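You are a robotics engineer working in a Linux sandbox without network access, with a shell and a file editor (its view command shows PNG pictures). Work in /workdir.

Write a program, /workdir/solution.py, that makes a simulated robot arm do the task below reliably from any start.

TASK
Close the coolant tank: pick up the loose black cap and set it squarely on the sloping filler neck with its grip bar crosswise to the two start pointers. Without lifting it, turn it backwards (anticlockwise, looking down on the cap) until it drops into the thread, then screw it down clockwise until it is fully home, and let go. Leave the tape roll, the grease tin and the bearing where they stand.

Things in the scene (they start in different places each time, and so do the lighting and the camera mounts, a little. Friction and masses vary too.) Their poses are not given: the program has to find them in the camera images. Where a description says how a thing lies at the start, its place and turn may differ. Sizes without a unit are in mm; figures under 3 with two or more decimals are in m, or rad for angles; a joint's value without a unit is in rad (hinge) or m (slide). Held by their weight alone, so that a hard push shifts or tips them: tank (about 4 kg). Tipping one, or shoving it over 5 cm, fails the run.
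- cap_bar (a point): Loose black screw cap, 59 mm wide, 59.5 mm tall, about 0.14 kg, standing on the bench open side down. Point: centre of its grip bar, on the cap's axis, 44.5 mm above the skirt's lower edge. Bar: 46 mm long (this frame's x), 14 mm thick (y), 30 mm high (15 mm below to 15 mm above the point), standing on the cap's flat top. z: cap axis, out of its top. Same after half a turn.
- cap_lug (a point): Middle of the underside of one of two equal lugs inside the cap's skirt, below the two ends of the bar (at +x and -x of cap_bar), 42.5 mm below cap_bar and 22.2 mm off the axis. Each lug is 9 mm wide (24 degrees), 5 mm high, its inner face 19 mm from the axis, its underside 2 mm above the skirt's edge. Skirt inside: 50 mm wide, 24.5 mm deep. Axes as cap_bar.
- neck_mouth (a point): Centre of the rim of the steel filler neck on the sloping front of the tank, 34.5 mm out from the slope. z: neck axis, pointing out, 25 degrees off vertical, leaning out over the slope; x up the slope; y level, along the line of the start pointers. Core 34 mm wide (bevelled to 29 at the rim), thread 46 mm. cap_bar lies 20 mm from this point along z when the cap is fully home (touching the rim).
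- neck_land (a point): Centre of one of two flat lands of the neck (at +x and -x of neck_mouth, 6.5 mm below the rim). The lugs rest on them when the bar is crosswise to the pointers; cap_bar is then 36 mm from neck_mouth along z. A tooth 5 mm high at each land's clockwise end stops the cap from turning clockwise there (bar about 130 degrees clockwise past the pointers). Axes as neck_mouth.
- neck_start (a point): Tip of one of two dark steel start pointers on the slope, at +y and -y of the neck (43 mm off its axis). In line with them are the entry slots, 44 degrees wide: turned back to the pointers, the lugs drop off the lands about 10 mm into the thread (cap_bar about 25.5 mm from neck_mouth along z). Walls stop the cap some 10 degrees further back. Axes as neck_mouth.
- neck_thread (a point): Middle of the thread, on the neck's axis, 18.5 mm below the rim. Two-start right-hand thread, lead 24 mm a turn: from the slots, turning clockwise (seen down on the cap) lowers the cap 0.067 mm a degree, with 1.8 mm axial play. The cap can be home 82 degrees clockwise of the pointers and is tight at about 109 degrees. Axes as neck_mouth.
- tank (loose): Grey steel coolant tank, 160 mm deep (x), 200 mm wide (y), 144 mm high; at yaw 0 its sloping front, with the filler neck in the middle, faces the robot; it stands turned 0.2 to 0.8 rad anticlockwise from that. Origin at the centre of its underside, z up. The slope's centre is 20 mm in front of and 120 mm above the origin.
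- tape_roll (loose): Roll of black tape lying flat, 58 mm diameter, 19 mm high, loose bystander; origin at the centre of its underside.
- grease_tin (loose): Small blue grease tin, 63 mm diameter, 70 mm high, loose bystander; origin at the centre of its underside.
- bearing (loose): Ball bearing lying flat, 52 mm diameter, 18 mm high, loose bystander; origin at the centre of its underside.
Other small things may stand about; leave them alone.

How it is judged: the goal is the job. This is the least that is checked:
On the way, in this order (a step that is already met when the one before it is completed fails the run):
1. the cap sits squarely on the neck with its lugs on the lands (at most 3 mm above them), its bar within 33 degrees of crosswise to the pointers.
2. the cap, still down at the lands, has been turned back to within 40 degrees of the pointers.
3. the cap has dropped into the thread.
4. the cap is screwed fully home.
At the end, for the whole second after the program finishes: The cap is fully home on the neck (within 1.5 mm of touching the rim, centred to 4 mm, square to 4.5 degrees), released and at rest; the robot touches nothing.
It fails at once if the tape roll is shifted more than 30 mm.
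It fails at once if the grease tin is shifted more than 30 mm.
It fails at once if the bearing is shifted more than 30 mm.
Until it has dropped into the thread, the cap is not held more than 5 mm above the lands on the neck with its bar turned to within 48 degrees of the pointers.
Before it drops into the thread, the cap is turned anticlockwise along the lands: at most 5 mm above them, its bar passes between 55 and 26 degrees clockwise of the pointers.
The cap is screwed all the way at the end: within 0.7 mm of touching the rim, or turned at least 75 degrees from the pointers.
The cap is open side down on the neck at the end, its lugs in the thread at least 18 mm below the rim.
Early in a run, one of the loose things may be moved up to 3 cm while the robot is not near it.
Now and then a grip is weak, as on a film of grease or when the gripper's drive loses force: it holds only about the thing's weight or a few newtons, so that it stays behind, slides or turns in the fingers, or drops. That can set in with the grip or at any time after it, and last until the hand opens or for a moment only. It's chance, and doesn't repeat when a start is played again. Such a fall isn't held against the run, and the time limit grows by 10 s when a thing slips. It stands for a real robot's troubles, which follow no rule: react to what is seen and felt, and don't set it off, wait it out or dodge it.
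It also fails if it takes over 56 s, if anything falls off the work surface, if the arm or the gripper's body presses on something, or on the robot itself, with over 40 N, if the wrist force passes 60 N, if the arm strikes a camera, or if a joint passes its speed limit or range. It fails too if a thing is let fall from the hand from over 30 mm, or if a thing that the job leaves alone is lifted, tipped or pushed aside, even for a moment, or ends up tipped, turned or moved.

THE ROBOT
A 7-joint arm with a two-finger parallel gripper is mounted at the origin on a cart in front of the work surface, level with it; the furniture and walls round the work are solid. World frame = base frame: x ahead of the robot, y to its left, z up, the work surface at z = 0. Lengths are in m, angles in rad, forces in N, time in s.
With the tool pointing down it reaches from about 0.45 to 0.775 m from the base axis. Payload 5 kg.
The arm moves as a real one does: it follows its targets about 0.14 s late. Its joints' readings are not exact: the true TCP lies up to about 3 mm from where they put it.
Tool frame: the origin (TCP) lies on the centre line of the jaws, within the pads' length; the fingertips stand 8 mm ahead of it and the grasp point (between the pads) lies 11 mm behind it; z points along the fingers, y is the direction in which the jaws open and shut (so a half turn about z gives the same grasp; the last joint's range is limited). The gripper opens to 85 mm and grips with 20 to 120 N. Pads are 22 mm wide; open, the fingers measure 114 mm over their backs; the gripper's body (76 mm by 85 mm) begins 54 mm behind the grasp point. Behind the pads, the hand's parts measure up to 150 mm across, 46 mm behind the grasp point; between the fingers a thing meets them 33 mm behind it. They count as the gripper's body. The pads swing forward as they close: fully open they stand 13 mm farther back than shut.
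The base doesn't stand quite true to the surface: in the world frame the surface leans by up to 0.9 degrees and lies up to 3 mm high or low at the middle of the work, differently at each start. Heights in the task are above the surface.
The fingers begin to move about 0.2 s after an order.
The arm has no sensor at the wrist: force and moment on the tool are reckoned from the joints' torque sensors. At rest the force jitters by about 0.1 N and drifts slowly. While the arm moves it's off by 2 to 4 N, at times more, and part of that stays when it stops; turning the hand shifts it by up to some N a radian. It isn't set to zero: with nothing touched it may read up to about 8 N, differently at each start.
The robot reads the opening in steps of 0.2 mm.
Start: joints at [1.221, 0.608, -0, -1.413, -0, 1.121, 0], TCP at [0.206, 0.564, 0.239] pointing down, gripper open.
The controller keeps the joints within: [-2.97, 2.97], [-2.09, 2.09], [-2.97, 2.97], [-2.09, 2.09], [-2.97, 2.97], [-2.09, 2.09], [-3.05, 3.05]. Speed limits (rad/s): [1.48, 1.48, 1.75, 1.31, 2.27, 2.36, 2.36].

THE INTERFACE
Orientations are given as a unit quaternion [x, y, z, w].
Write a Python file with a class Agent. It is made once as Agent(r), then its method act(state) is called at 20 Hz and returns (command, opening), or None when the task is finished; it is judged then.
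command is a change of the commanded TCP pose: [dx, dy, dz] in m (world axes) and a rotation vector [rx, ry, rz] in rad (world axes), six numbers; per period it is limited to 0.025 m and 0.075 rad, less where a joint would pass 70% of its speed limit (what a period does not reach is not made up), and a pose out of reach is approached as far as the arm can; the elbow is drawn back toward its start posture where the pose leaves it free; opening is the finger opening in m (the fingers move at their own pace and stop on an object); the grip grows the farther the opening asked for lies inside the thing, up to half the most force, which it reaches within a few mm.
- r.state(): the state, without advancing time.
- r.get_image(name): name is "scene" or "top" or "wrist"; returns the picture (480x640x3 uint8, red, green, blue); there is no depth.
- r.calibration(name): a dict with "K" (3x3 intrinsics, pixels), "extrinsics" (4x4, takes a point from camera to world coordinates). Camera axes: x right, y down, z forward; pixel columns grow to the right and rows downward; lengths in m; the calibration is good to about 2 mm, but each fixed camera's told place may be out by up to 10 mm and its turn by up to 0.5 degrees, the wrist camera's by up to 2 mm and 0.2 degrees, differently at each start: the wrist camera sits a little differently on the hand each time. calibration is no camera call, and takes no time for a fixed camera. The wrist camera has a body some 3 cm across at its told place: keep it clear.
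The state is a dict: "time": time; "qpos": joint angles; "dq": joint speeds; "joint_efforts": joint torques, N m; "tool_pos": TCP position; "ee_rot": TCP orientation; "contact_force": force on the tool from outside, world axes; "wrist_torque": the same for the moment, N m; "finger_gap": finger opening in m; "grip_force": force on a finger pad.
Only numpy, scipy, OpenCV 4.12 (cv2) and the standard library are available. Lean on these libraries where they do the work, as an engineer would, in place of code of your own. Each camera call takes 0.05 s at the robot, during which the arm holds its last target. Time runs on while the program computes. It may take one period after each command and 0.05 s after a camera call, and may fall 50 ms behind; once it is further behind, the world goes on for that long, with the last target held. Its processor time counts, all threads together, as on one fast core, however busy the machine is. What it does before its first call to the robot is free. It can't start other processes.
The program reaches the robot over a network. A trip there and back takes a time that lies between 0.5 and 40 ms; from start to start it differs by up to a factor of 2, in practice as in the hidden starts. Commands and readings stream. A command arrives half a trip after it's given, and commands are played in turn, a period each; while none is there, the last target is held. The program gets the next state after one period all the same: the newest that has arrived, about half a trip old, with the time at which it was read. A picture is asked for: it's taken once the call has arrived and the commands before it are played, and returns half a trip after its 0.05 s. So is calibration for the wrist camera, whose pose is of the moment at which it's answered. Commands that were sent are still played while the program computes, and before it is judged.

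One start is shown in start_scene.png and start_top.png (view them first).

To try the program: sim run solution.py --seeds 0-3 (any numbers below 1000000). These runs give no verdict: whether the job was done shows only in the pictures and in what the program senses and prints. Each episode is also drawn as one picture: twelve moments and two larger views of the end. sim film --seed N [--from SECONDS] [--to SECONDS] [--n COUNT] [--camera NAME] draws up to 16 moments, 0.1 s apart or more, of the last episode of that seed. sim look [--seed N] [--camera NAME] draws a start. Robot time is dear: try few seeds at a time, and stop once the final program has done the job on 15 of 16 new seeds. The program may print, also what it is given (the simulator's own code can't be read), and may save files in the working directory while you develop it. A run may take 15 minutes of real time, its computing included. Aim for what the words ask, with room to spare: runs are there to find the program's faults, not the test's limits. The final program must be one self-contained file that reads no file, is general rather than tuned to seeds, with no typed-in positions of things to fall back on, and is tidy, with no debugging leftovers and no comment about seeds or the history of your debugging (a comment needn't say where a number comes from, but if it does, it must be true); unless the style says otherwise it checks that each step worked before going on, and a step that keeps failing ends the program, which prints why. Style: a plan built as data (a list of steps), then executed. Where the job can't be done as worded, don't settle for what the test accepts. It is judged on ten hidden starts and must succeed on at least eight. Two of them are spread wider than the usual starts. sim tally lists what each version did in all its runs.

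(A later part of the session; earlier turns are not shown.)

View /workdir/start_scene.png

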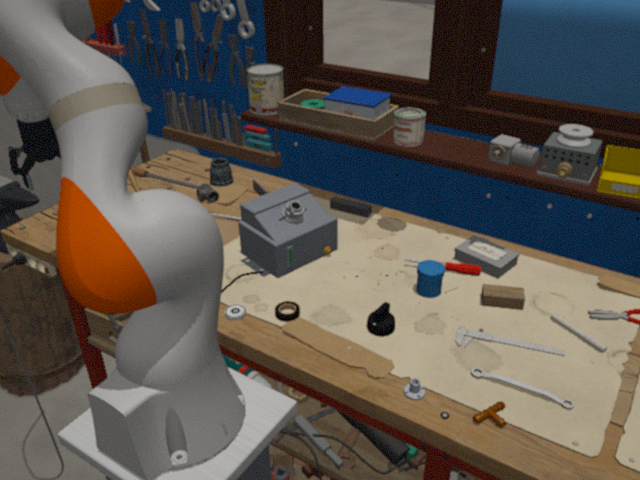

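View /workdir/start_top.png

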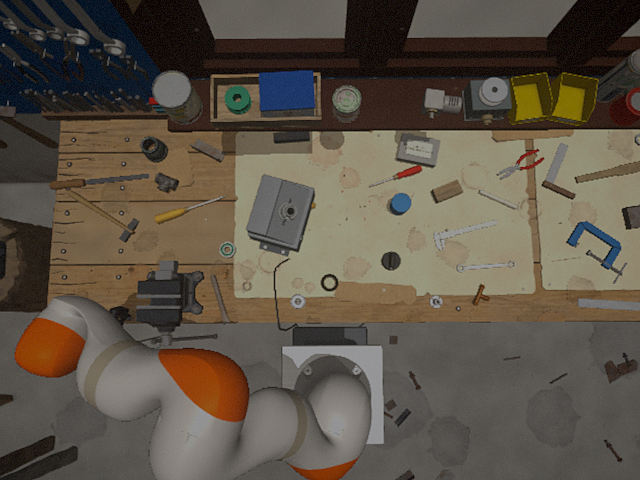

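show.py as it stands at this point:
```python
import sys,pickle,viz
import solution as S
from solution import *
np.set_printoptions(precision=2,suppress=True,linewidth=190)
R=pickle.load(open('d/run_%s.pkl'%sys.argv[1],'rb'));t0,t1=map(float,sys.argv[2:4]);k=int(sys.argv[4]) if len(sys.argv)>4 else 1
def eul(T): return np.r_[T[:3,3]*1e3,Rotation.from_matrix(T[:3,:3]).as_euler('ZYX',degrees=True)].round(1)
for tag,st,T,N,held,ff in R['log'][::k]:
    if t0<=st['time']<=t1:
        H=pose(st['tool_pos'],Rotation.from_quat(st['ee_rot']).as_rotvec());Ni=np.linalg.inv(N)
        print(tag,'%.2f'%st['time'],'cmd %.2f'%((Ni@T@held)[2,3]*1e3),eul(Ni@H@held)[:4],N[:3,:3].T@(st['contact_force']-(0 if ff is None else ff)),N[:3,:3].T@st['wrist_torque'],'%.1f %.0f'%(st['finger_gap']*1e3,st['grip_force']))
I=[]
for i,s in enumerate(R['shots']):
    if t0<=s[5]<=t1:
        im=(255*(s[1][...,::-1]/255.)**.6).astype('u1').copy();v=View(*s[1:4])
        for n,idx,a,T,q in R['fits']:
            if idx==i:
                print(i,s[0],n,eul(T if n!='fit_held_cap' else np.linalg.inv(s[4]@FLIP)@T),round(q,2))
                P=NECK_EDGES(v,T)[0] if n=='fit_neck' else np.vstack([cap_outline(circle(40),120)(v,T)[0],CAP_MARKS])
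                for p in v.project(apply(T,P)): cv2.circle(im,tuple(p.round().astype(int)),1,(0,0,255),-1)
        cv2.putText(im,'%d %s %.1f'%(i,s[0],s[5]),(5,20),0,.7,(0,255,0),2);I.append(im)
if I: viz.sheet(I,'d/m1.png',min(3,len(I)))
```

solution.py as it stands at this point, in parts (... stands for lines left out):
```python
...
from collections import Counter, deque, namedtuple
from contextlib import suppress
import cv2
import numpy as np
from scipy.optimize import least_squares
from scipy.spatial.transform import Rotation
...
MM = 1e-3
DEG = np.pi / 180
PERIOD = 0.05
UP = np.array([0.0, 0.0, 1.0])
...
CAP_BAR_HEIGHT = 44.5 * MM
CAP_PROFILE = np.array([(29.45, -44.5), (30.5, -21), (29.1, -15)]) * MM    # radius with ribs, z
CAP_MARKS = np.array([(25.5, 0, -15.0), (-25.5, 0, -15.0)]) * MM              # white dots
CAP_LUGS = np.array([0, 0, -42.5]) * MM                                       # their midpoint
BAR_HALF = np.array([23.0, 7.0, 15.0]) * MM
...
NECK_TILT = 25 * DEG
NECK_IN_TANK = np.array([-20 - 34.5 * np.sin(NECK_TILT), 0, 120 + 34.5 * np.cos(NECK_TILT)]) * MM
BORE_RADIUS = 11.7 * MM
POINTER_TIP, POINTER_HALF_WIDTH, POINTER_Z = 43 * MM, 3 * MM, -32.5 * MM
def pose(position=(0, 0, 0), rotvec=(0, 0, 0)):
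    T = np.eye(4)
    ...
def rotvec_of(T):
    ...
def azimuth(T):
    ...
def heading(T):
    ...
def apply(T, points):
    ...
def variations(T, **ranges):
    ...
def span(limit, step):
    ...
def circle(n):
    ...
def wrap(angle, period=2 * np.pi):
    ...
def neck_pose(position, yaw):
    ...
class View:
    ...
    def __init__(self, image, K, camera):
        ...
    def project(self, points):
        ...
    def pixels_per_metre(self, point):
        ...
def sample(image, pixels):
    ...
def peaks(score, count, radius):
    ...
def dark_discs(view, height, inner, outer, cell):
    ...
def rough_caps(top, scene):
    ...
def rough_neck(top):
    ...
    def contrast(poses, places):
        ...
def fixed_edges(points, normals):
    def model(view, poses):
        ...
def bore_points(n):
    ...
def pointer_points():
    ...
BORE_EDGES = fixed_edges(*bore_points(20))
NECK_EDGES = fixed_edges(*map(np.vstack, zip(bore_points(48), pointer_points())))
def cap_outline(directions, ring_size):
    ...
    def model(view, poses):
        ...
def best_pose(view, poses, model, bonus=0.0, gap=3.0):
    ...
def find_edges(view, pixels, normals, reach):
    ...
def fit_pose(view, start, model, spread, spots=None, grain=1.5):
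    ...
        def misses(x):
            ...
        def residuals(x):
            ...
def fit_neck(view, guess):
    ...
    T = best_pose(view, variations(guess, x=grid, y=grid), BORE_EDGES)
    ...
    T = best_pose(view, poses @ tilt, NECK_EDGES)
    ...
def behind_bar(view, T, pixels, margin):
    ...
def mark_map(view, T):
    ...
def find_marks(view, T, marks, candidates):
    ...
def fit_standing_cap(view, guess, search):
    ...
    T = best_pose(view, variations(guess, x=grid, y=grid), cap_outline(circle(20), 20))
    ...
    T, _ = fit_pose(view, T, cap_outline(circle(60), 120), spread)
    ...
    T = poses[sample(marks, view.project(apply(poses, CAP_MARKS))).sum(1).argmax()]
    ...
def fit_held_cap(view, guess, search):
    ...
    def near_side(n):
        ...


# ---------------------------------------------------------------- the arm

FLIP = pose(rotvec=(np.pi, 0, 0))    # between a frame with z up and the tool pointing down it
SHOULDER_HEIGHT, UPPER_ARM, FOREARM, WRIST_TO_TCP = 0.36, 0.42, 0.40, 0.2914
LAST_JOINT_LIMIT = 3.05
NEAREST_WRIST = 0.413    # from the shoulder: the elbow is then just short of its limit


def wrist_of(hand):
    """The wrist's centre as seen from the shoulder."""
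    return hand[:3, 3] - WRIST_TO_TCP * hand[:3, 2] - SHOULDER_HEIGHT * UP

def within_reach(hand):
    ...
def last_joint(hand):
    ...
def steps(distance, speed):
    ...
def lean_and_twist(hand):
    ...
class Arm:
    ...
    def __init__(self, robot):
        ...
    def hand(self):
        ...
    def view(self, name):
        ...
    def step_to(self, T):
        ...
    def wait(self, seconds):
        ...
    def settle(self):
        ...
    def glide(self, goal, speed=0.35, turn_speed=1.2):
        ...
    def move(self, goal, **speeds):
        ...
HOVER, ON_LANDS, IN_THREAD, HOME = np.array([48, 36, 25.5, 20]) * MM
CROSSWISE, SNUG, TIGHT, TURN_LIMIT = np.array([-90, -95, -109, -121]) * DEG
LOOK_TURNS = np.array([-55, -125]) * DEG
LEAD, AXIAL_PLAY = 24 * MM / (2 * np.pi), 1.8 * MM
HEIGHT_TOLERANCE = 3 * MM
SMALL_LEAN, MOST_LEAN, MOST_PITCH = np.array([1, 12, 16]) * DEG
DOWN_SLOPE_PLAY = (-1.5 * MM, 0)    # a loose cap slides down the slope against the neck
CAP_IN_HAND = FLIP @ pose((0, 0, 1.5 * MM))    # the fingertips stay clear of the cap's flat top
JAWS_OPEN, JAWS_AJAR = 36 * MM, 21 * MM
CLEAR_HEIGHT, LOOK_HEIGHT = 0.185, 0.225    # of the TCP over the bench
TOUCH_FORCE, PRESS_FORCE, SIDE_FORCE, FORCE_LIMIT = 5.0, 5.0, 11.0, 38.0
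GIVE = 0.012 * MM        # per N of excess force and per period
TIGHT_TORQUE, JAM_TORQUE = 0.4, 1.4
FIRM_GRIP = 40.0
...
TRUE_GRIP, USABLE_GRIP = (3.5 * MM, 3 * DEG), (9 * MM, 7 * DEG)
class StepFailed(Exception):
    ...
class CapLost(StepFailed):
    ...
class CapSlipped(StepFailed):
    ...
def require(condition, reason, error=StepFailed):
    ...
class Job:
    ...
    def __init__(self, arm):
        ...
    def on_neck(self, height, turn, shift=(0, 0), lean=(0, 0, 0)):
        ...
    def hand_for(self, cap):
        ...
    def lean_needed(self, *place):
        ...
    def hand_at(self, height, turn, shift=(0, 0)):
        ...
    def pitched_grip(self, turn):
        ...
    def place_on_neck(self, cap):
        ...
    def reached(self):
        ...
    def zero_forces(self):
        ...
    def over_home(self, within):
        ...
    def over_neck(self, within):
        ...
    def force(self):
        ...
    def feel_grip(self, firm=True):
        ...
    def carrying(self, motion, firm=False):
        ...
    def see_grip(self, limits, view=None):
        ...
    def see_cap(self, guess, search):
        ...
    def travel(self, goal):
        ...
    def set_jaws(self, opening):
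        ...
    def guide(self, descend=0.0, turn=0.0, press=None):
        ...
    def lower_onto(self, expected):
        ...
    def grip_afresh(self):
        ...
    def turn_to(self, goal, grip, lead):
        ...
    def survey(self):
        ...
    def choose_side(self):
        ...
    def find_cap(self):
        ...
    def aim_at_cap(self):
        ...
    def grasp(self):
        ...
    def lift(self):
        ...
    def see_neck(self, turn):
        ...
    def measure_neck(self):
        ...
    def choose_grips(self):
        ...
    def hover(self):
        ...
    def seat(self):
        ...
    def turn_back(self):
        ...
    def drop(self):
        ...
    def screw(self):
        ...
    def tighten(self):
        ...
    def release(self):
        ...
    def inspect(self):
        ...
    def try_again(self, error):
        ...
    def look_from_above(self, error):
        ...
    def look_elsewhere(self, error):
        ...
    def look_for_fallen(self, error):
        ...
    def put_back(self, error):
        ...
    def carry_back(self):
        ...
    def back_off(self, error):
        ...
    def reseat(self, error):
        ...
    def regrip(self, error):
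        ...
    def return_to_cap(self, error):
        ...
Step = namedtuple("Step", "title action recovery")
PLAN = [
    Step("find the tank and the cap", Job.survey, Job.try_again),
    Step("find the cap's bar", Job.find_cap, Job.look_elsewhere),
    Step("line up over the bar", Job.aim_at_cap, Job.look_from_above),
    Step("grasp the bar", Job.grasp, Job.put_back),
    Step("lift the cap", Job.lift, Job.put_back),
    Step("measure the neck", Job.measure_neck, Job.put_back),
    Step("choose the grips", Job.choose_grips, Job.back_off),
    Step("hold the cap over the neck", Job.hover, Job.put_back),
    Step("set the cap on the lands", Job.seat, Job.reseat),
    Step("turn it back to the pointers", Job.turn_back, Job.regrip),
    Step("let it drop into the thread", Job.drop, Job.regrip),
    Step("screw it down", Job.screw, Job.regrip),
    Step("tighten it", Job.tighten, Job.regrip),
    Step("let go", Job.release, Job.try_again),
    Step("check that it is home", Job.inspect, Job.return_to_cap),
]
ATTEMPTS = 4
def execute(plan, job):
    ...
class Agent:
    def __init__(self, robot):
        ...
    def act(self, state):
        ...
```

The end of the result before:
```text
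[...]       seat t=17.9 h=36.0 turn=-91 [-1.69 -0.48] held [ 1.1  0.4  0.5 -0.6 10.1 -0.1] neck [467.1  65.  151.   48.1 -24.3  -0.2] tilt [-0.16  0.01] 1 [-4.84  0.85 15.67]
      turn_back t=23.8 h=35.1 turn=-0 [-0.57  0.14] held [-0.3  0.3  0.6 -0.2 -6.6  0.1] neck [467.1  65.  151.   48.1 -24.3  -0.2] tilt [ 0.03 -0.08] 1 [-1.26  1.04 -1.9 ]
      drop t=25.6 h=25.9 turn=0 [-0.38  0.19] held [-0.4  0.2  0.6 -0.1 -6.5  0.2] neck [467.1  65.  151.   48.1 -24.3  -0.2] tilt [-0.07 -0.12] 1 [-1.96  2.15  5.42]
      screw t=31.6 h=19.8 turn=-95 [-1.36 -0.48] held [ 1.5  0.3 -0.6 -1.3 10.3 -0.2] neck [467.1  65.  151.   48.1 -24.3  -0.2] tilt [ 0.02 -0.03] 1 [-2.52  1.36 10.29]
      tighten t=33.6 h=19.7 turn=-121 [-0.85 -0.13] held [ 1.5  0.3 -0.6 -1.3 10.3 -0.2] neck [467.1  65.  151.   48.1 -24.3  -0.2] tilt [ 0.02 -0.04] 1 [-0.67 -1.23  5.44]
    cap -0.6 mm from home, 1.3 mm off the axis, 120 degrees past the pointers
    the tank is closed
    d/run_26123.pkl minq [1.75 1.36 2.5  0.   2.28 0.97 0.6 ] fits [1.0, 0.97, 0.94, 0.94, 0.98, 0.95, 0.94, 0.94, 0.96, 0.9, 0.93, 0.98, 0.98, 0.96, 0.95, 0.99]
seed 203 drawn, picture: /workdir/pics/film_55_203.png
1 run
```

```bash
cd /workdir; python3 - <<'E'
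import pickle
from solution import *
np.set_printoptions(precision=1,suppress=True,linewidth=190)
R=pickle.load(open('d/run_48735.pkl','rb'))
for l in R['log'][::7]:
    if l[0] in('seat','turn_back','screw'):
        st=l[1];H=pose(st['tool_pos'],Rotation.from_quat(st['ee_rot']).as_rotvec());T=np.linalg.inv(l[3])@H@l[4]@pose(CAP_LUGS)
        print(l[0],'%.1f turn %.0f'%(st['time'],np.degrees(wrap(heading(T)-1.5*np.pi))),T[:3,3]*1e3+[0,0,42.5],'tilt',np.degrees(T[:2,2]),l[3][:3,:3].T@(st['contact_force']-l[5]),'%.2f'%(l[3][:3,2]@st['wrist_torque']),'%.1f %.0f'%(st['finger_gap']*1e3,st['grip_force']))
E
sim run dev.py --seeds 376 | cut -c1-220; sed 's/^NEAREST_WRIST = 0.413/NEAREST_WRIST = 0.433/' dev.py > dev2.py; sim run dev2.py --seeds 346 | cut -c1-220
```

```text
seat 14.9 turn -90 [ 0.  -0.  46.1] tilt [ 4.8 -4.5] [-1.9 -0.3  1.9] 1.15 12.9 58
seat 15.3 turn -90 [ 0.  -0.  42.9] tilt [ 4.8 -4.5] [-2.5 -0.3  1.9] 1.26 12.9 58
seat 15.6 turn -90 [ 0.  -0.  39.8] tilt [ 4.8 -4.4] [-1.   0.7  0.5] 1.00 12.9 58
seat 16.0 turn -90 [ 0. -0. 38.] tilt [ 4.8 -4.4] [-3.   2.   8.4] 1.19 12.9 60
seat 16.4 turn -90 [ 0.  -0.1 38.1] tilt [ 4.9 -4.4] [-1.3  1.7  3.3] 1.11 17.6 0
seat 16.7 turn -91 [ 5.5  0.  35.6] tilt [-4.5 -3.7] [-1.3  0.4  3.7] 1.07 21.0 0
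seat 17.1 turn -90 [-1.1  0.1 36. ] tilt [-0.2 -0.2] [1.8 1.1 3.4] 0.62 21.0 0
seat 17.4 turn -90 [-1.4 -0.1 36. ] tilt [-0.  0.] [-0.  -0.3  0.2] 0.61 21.0 0
seat 17.8 turn -90 [-1.4 -0.4 35.9] tilt [-0.2 -0. ] [-1.9  0.4  7.4] 0.63 12.7 60
turn_back 18.2 turn -89 [-1.2 -0.5 36.2] tilt [-0.  0.] [-2.9 -1.4  3.8] 0.90 12.7 60
turn_back 18.6 turn -80 [-1.  -0.7 36.1] tilt [ 0.4 -0.3] [-0.3 -1.7  7.9] 0.65 12.7 61
turn_back 18.9 turn -68 [-0.8 -0.8 36.3] tilt [ 1.6 -1.2] [ 1.2 -3.5  7.9] 0.77 12.7 61
turn_back 19.3 turn -57 [-0.7 -0.6 36.5] tilt [ 3.  -2.1] [ 1.5 -0.2  5.1] 0.62 12.7 60
turn_back 19.6 turn -46 [-0.6 -0.6 36.5] tilt [ 4.4 -3.1] [-0.8 -1.6  3.8] 1.11 12.7 60
turn_back 20.0 turn -43 [-0.6 -0.5 36.4] tilt [ 4.8 -3.3] [ 0.6 -1.8  2.4] 0.97 12.7 60
turn_back 20.4 turn -43 [-0.6 -0.5 36.4] tilt [ 4.8 -3.3] [ 0.9  0.1 -3.4] 0.83 21.0 0
turn_back 20.7 turn -40 [-10.4 -10.9  39.1] tilt [17.8 11.3] [ 1.1 -0.5 -3.4] 1.00 21.0 0
turn_back 21.1 turn -41 [-6.2 -6.7 36.6] tilt [11.9  4.1] [ 1.3  0.3 -1.5] 0.88 21.0 0
turn_back 21.4 turn -43 [-2.7 -0.9 35.8] tilt [ 5.  -3.2] [-0.7  0.1 -1.3] 1.07 21.0 0
turn_back 21.8 turn -43 [-1.5 -0.  36. ] tilt [ 3.7 -4.5] [-1.   0.7 -0.6] 1.10 21.0 0
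turn_back 22.1 turn -43 [-1.4 -0.  36.1] tilt [ 3.6 -4.6] [ 0.1 -0.4  3.2] 1.14 12.7 61
turn_back 22.5 turn -42 [-0.9  0.1 36.1] tilt [ 3.4 -4.3] [ 0.1 -2.8  4.3] 1.40 12.7 62
turn_back 22.9 turn -32 [-0.9  0.2 36.1] tilt [ 2.4 -3. ] [-1.   0.4  6.4] 1.14 12.7 62
turn_back 23.2 turn -20 [-0.9  0.1 36. ] tilt [ 1.3 -1.5] [0.1 0.1 1.7] 1.01 12.7 61
turn_back 23.6 turn -9 [-0.8  0.1 35.7] tilt [ 0.2 -0.3] [ 2.4 -1.5 -0.2] 1.15 12.7 61
turn_back 23.9 turn -1 [-0.7  0.1 35.1] tilt [-0. -0.] [ 2.5 -0.4 -2.5] 0.88 12.7 61
screw 26.4 turn 0 [-0.5  0.4 25.7] tilt [-0.1 -0.5] [2.4 0.1 5.6] 0.82 12.7 64
screw 26.8 turn -2 [-0.4  0.3 25.6] tilt [-0. -0.] [2.5 0.1 4.4] 0.83 12.7 64
screw 27.1 turn -13 [-0.5  0.4 24.9] tilt [ 0.6 -0.7] [ 1.4 -0.8  5.1] 1.07 12.7 64
screw 27.5 turn -25 [-0.3  0.2 24.1] tilt [ 1.7 -2. ] [ 1.3 -1.5  5.6] 1.13 12.7 64
screw 27.8 turn -37 [-0.3  0.2 23.3] tilt [ 2.8 -3.5] [ 1.4 -2.6  3.3] 1.32 12.7 64
screw 28.2 turn -43 [-0.3  0.2 22.9] tilt [ 3.3 -4.2] [ 0.3 -2.   5.6] 1.26 12.7 64
screw 28.5 turn -43 [-0.2  0.1 22.9] tilt [ 3.3 -4.2] [ 0.5 -1.9 -1.3] 1.28 17.6 0
screw 28.9 turn -45 [ 9.3 10.6 24.4] tilt [-10.4 -18.8] [ 1.2 -2.6 -1.3] 1.26 21.0 0
screw 29.2 turn -44 [ 5.8  6.7 22.8] tilt [ -5.2 -14. ] [ 1.6 -0.6 -2.9] 0.93 21.0 0
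screw 29.6 turn -43 [ 0.1  2.2 22.4] tilt [ 2.2 -6.4] [ 3.5 -0.4 -1.9] 0.76 21.0 0
screw 29.9 turn -43 [-1.4  0.1 22.8] tilt [ 4.7 -3.4] [ 2.4 -1.2 -0.7] 0.87 21.0 0
screw 30.3 turn -43 [-1.5  0.  22.9] tilt [ 4.7 -3.4] [-0.4  0.3  0.6] 0.84 16.2 0
screw 30.7 turn -44 [-1.5 -0.7 22.9] tilt [ 4.4 -3.2] [1.6 0.9 4.7] 0.65 12.7 61
screw 31.0 turn -52 [-1.5 -0.6 22.5] tilt [ 3.4 -2.3] [-0.8 -0.6  8.3] 0.94 12.7 62
screw 31.4 turn -64 [-1.4 -0.6 21.8] tilt [ 1.8 -1.3] [-0.6  1.3  4.5] 0.61 12.7 61
screw 31.7 turn -76 [-1.3 -0.5 21. ] tilt [ 0.4 -0.3] [-2.6  1.3  1.3] 0.89 12.7 61
screw 32.1 turn -88 [-1.2 -0.5 20.1] tilt [0. 0.] [-2.7  1.6  1. ] 0.78 12.7 61
screw 32.4 turn -95 [-1.1 -0.4 19.9] tilt [ 0. -0.] [-1.6  2.5  7. ] 0.50 12.7 61
seed 376: ran (27.39 s, 0.07 s of it while the program computed)
  peaks (forces smoothed over 0.04 s; joint_speed as a share of its limit): {'wrist_N': 5.89, 'joint_speed': 0.5}
  printed:
      measure_neck t=12.4 h=84.8 turn=-125 [-44.6   32.06] held [-0.   0.   2.5 -0.1  0.2 -0. ] neck [476.6 253.5 151.7  43.8 -25.3  -0.1] tilt [ 9.69 -3.21] 0 
      seat t=16.1 h=36.0 turn=-90 [-0.67  0.05] held [-0.2  0.1  2.7 -0.1  1.   0. ] neck [476.4 253.3 152.3  43.8 -25.3  -0.1] tilt [ 0.72 -0.03] 0 [ 0.15 -1.34 -0.09]
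      turn_back t=18.6 h=35.0 turn=-0 [-0.49  0.04] held [-0.2  0.1  2.7 -0.1  1.   0. ] neck [476.4 253.3 152.3  43.8 -25.3  -0.1] tilt [ 0.01 -0.01] 0 [ 2.18  1.83 -0.85]
      drop t=20.4 h=25.8 turn=-0 [-0.36 -0.45] held [-0.3  0.1  2.9 -0.3  1.4  0. ] neck [476.4 253.3 152.3  43.8 -25.3  -0.1] tilt [0.01 0.35] 0 [4.09 2.21 3.75]
      screw t=22.9 h=19.9 turn=-95 [-0.88 -0.28] held [-0.6  0.   3.2 -0.3  1.9  0. ] neck [476.4 253.3 152.3  43.8 -25.3  -0.1] tilt [ 0.67 -0.12] 0 [ 0.73 -0.4   4.8 ]
      tighten t=24.5 h=19.8 turn=-114 [-0.51 -0.16] held [-0.6  0.   3.2 -0.3  1.9  0. ] neck [476.4 253.3 152.3  43.8 -25.3  -0.1] tilt [ 0.62 -0.25] 0 [2.17 1.13 5.16]
    cap -0.9 mm from home, 1.0 mm off the axis, 113 degrees past the pointers
    the tank is closed
    d/run_72816.pkl minq [1.75 1.21 2.35 0.   2.46 0.97 1.19] fits [1.0, 0.99, 0.94, 0.94, 0.95, 0.94, 0.94, 0.94, 0.94, 0.94, 0.94, 0.96]
seed 376 drawn, picture: /workdir/pics/film_56_376.png
1 run
seed 346: ran (42.16 s, 0.06 s of it while the program computed)
  peaks (forces smoothed over 0.04 s; joint_speed as a share of its limit): {'wrist_N': 20.5, 'joint_speed': 0.61}
  printed:
      measure_neck t=14.6 h=84.9 turn=-125 [ 46.56 -31.66] held [ 0.5  0.4  2.1 -0.5  0.4 -0.1] neck [465.5 125.9 148.5  44.2 -24.8  -0.5] tilt [ 0.05 -0.52] 1 
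    19.5 s: failed to set the cap on the lands: the cap slid 12 mm and swung 27 degrees in the hand
      seat t=22.2 h=36.0 turn=-93 [-1.43 -0.26] held [ 0.7  0.3 -0.2 -0.5 15.9 -0.2] neck [465.2 125.7 149.2  44.2 -24.8  -0.5] tilt [-0.42 -0.01] 1 [-2.47 -0.31  9.33]
      turn_back t=28.8 h=35.1 turn=-0 [-0.54  0.6 ] held [ -2.    0.1  -1.2  -0.4 -17.3   0.2] neck [465.2 125.7 149.2  44.2 -24.8  -0.5] tilt [-0.   -0.03] 1 [ 0.58  1.6  -1.56]
      drop t=30.6 h=25.6 turn=0 [-0.4   0.66] held [ -2.1   0.   -1.3  -0.4 -17.3   0.2] neck [465.2 125.7 149.2  44.2 -24.8  -0.5] tilt [-0.04 -0.09] 1 [1.25 1.58 3.56]
      screw t=37.2 h=19.4 turn=-95 [-0.99 -0.22] held [ 1.1  0.2 -1.9 -0.8 16.5 -0.2] neck [465.2 125.7 149.2  44.2 -24.8  -0.5] tilt [0.02 0.  ] 1 [-4.9   0.64  6.4 ]
      tighten t=39.2 h=19.3 turn=-121 [-0.52  0.12] held [ 1.1  0.2 -1.9 -0.8 16.5 -0.2] neck [465.2 125.7 149.2  44.2 -24.8  -0.5] tilt [ 0.02 -0.05] 1 [-2.35  3.26  5.63]
    cap -1.8 mm from home, 0.4 mm off the axis, 119 degrees past the pointers
    the tank is closed
    d/run_13043.pkl minq [1.75 1.32 2.37 0.06 2.25 0.97 0.3 ] fits [1.0, 0.91, 0.99, 0.94, 0.93, 1.0, 0.93, 0.99, 0.94, 0.93, 0.84, 0.88, 0.89, 0.85, 0.88, 0.86, 0.96, 0.96, 0.88, 0.93, 0.99]
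seed 346 drawn, picture: /workdir/pics/film_57_346.png
1 run
```

```bash
cd /workdir; python3 show.py 13043 16.5 22.3 4 | cut -c1-140
```

View /workdir/d/m1.png

```text
seat 16.60 cmd 46.92 [   5.8   -4.5   47.3 -179.6] [-0.38 -0.34  0.02] [-0.04  0.51 -0.02] 12.9 58
seat 16.80 cmd 45.12 [   5.8   -4.5   46.3 -179.6] [-0.6   1.09  0.89] [-0.01  0.53 -0.06] 12.9 58
seat 17.00 cmd 43.33 [   5.8   -4.5   44.6 -179.6] [0.35 0.67 2.18] [ 0.1   0.62 -0.12] 12.9 58
seat 17.20 cmd 41.53 [   5.7   -4.5   42.8 -179.6] [-0.58  0.29  2.7 ] [ 0.13  0.62 -0.03] 12.9 58
seat 17.40 cmd 39.73 [   5.7   -4.5   41.  -179.6] [-0.24  0.69  2.28] [ 0.08  0.61 -0.08] 12.9 58
seat 17.60 cmd 37.94 [   5.7   -4.4   39.2 -179.6] [-0.25  1.01  4.15] [ 0.05  0.64 -0.1 ] 12.9 59
seat 17.80 cmd 38.79 [   5.7   -4.5   38.6 -179.6] [-0.19  1.92 14.15] [ 0.43  0.89 -0.15] 12.9 61
seat 18.06 cmd 38.54 [   5.9   -4.4   38.7 -179.6] [0.25 1.37 8.56] [ 0.33  0.69 -0.13] 12.9 60
seat 18.26 cmd 38.54 [   5.9   -4.5   38.6 -179.6] [0.9  0.79 1.66] [ 0.    0.46 -0.14] 20.8 0
seat 18.46 cmd 36.11 [  5.9  -3.9  36.2 179.4] [0.89 0.5  1.81] [-0.01  0.46 -0.14] 21.0 0
seat 18.66 cmd 36.03 [  3.2  -2.6  36.  179.8] [1.1  0.13 3.17] [ 0.13  0.51 -0.15] 21.0 0
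seat 18.86 cmd 36.00 [  -0.4   -0.3   35.9 -179.7] [1.07 1.91 1.62] [ 0.08  0.34 -0.22] 21.0 0
seat 19.06 cmd 36.00 [  -1.3    0.    36.  -179.6] [1.77 1.07 1.75] [ 0.08  0.36 -0.29] 21.0 0
seat 19.26 cmd 36.02 [  -1.4   -0.    36.  -179.6] [ 0.21  0.08 -0.1 ] [ 0.08  0.36 -0.25] 21.0 0
seat 19.46 cmd 36.02 [  -1.4   -0.1   36.1 -179.6] [ 0.05 -0.14  2.83] [ 0.05  0.49 -0.24] 12.9 60
Rreseat 19.77 cmd 34.38 [-13.2  -0.3  34.4 177.5] [0.4  0.67 2.16] [ 0.16  0.44 -0.28] 12.9 60
Rreseat 19.98 cmd 34.38 [-13.3  -0.3  34.4 177.5] [-0.2   0.52  0.28] [ 0.09  0.36 -0.27] 20.8 0
Rreseat 20.18 cmd 36.00 [ -1.5  -0.1  36.1 179.7] [1.12 0.49 0.14] [ 0.11  0.39 -0.35] 21.0 0
Rreseat 20.38 cmd 36.00 [ -1.5  -0.1  36.  177.7] [-1.27 -0.05  2.34] [ 0.25  0.43 -0.2 ] 21.0 0
Rreseat 20.57 cmd 36.01 [ -1.5  -0.   36.  177.5] [-0.04  0.02 -0.09] [ 0.22  0.41 -0.19] 21.0 0
Rreseat 20.77 cmd 36.01 [ -1.5  -0.   36.  177.5] [0.23 0.4  0.05] [ 0.2   0.42 -0.22] 16.2 0
Rreseat 21.03 cmd 37.18 [ -3.8  -0.   37.2 177.3] [0.34 0.24 1.63] [ 0.2   0.52 -0.21] 12.9 60
Rreseat 21.23 cmd 37.18 [ -3.8  -0.   37.2 177.3] [0.27 0.26 0.08] [ 0.21  0.41 -0.22] 17.6 0
Rreseat 21.43 cmd 36.00 [ -1.5  -0.   36.  177.4] [ 0.34  0.5  -0.2 ] [ 0.19  0.4  -0.24] 21.0 0
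Rreseat 21.63 cmd 36.00 [ -1.5  -0.   36.  177.3] [-0.13 -0.18 -0.13] [ 0.18  0.38 -0.22] 21.0 0
Rreseat 21.83 cmd 36.00 [ -1.5  -0.   36.  177.3] [ 0.02  0.05 -0.05] [ 0.17  0.39 -0.24] 16.2 0
seat 22.10 cmd 36.77 [ -1.9  -0.3  36.8 176.9] [-0.93  0.32  7.19] [ 0.31  0.75 -0.21] 12.9 60
9 seat fit_held_cap [ 0.5  0.3  1.8 -0.5  0.6 -0.2] 0.93
10 seat fit_held_cap [ 2.7  0.4  0.2 -0.6 18.  -0.2] 0.84
10 seat fit_held_cap [11.1  0.1 -5.3 -3.4 41.9 -2.2] 0.88
11 Rreseat fit_held_cap [11.   0.2 -5.3 -3.5 41.6 -2.3] 0.89
12 Rreseat fit_held_cap [ 2.5  0.1 -0.1 -0.2 18.  -0. ] 0.85
13 Rreseat fit_held_cap [ 0.6  0.3 -0.1 -0.4 15.6 -0.1] 0.88
14 seat fit_held_cap [ 0.7  0.3 -0.2 -0.5 15.9 -0.2] 0.86
```

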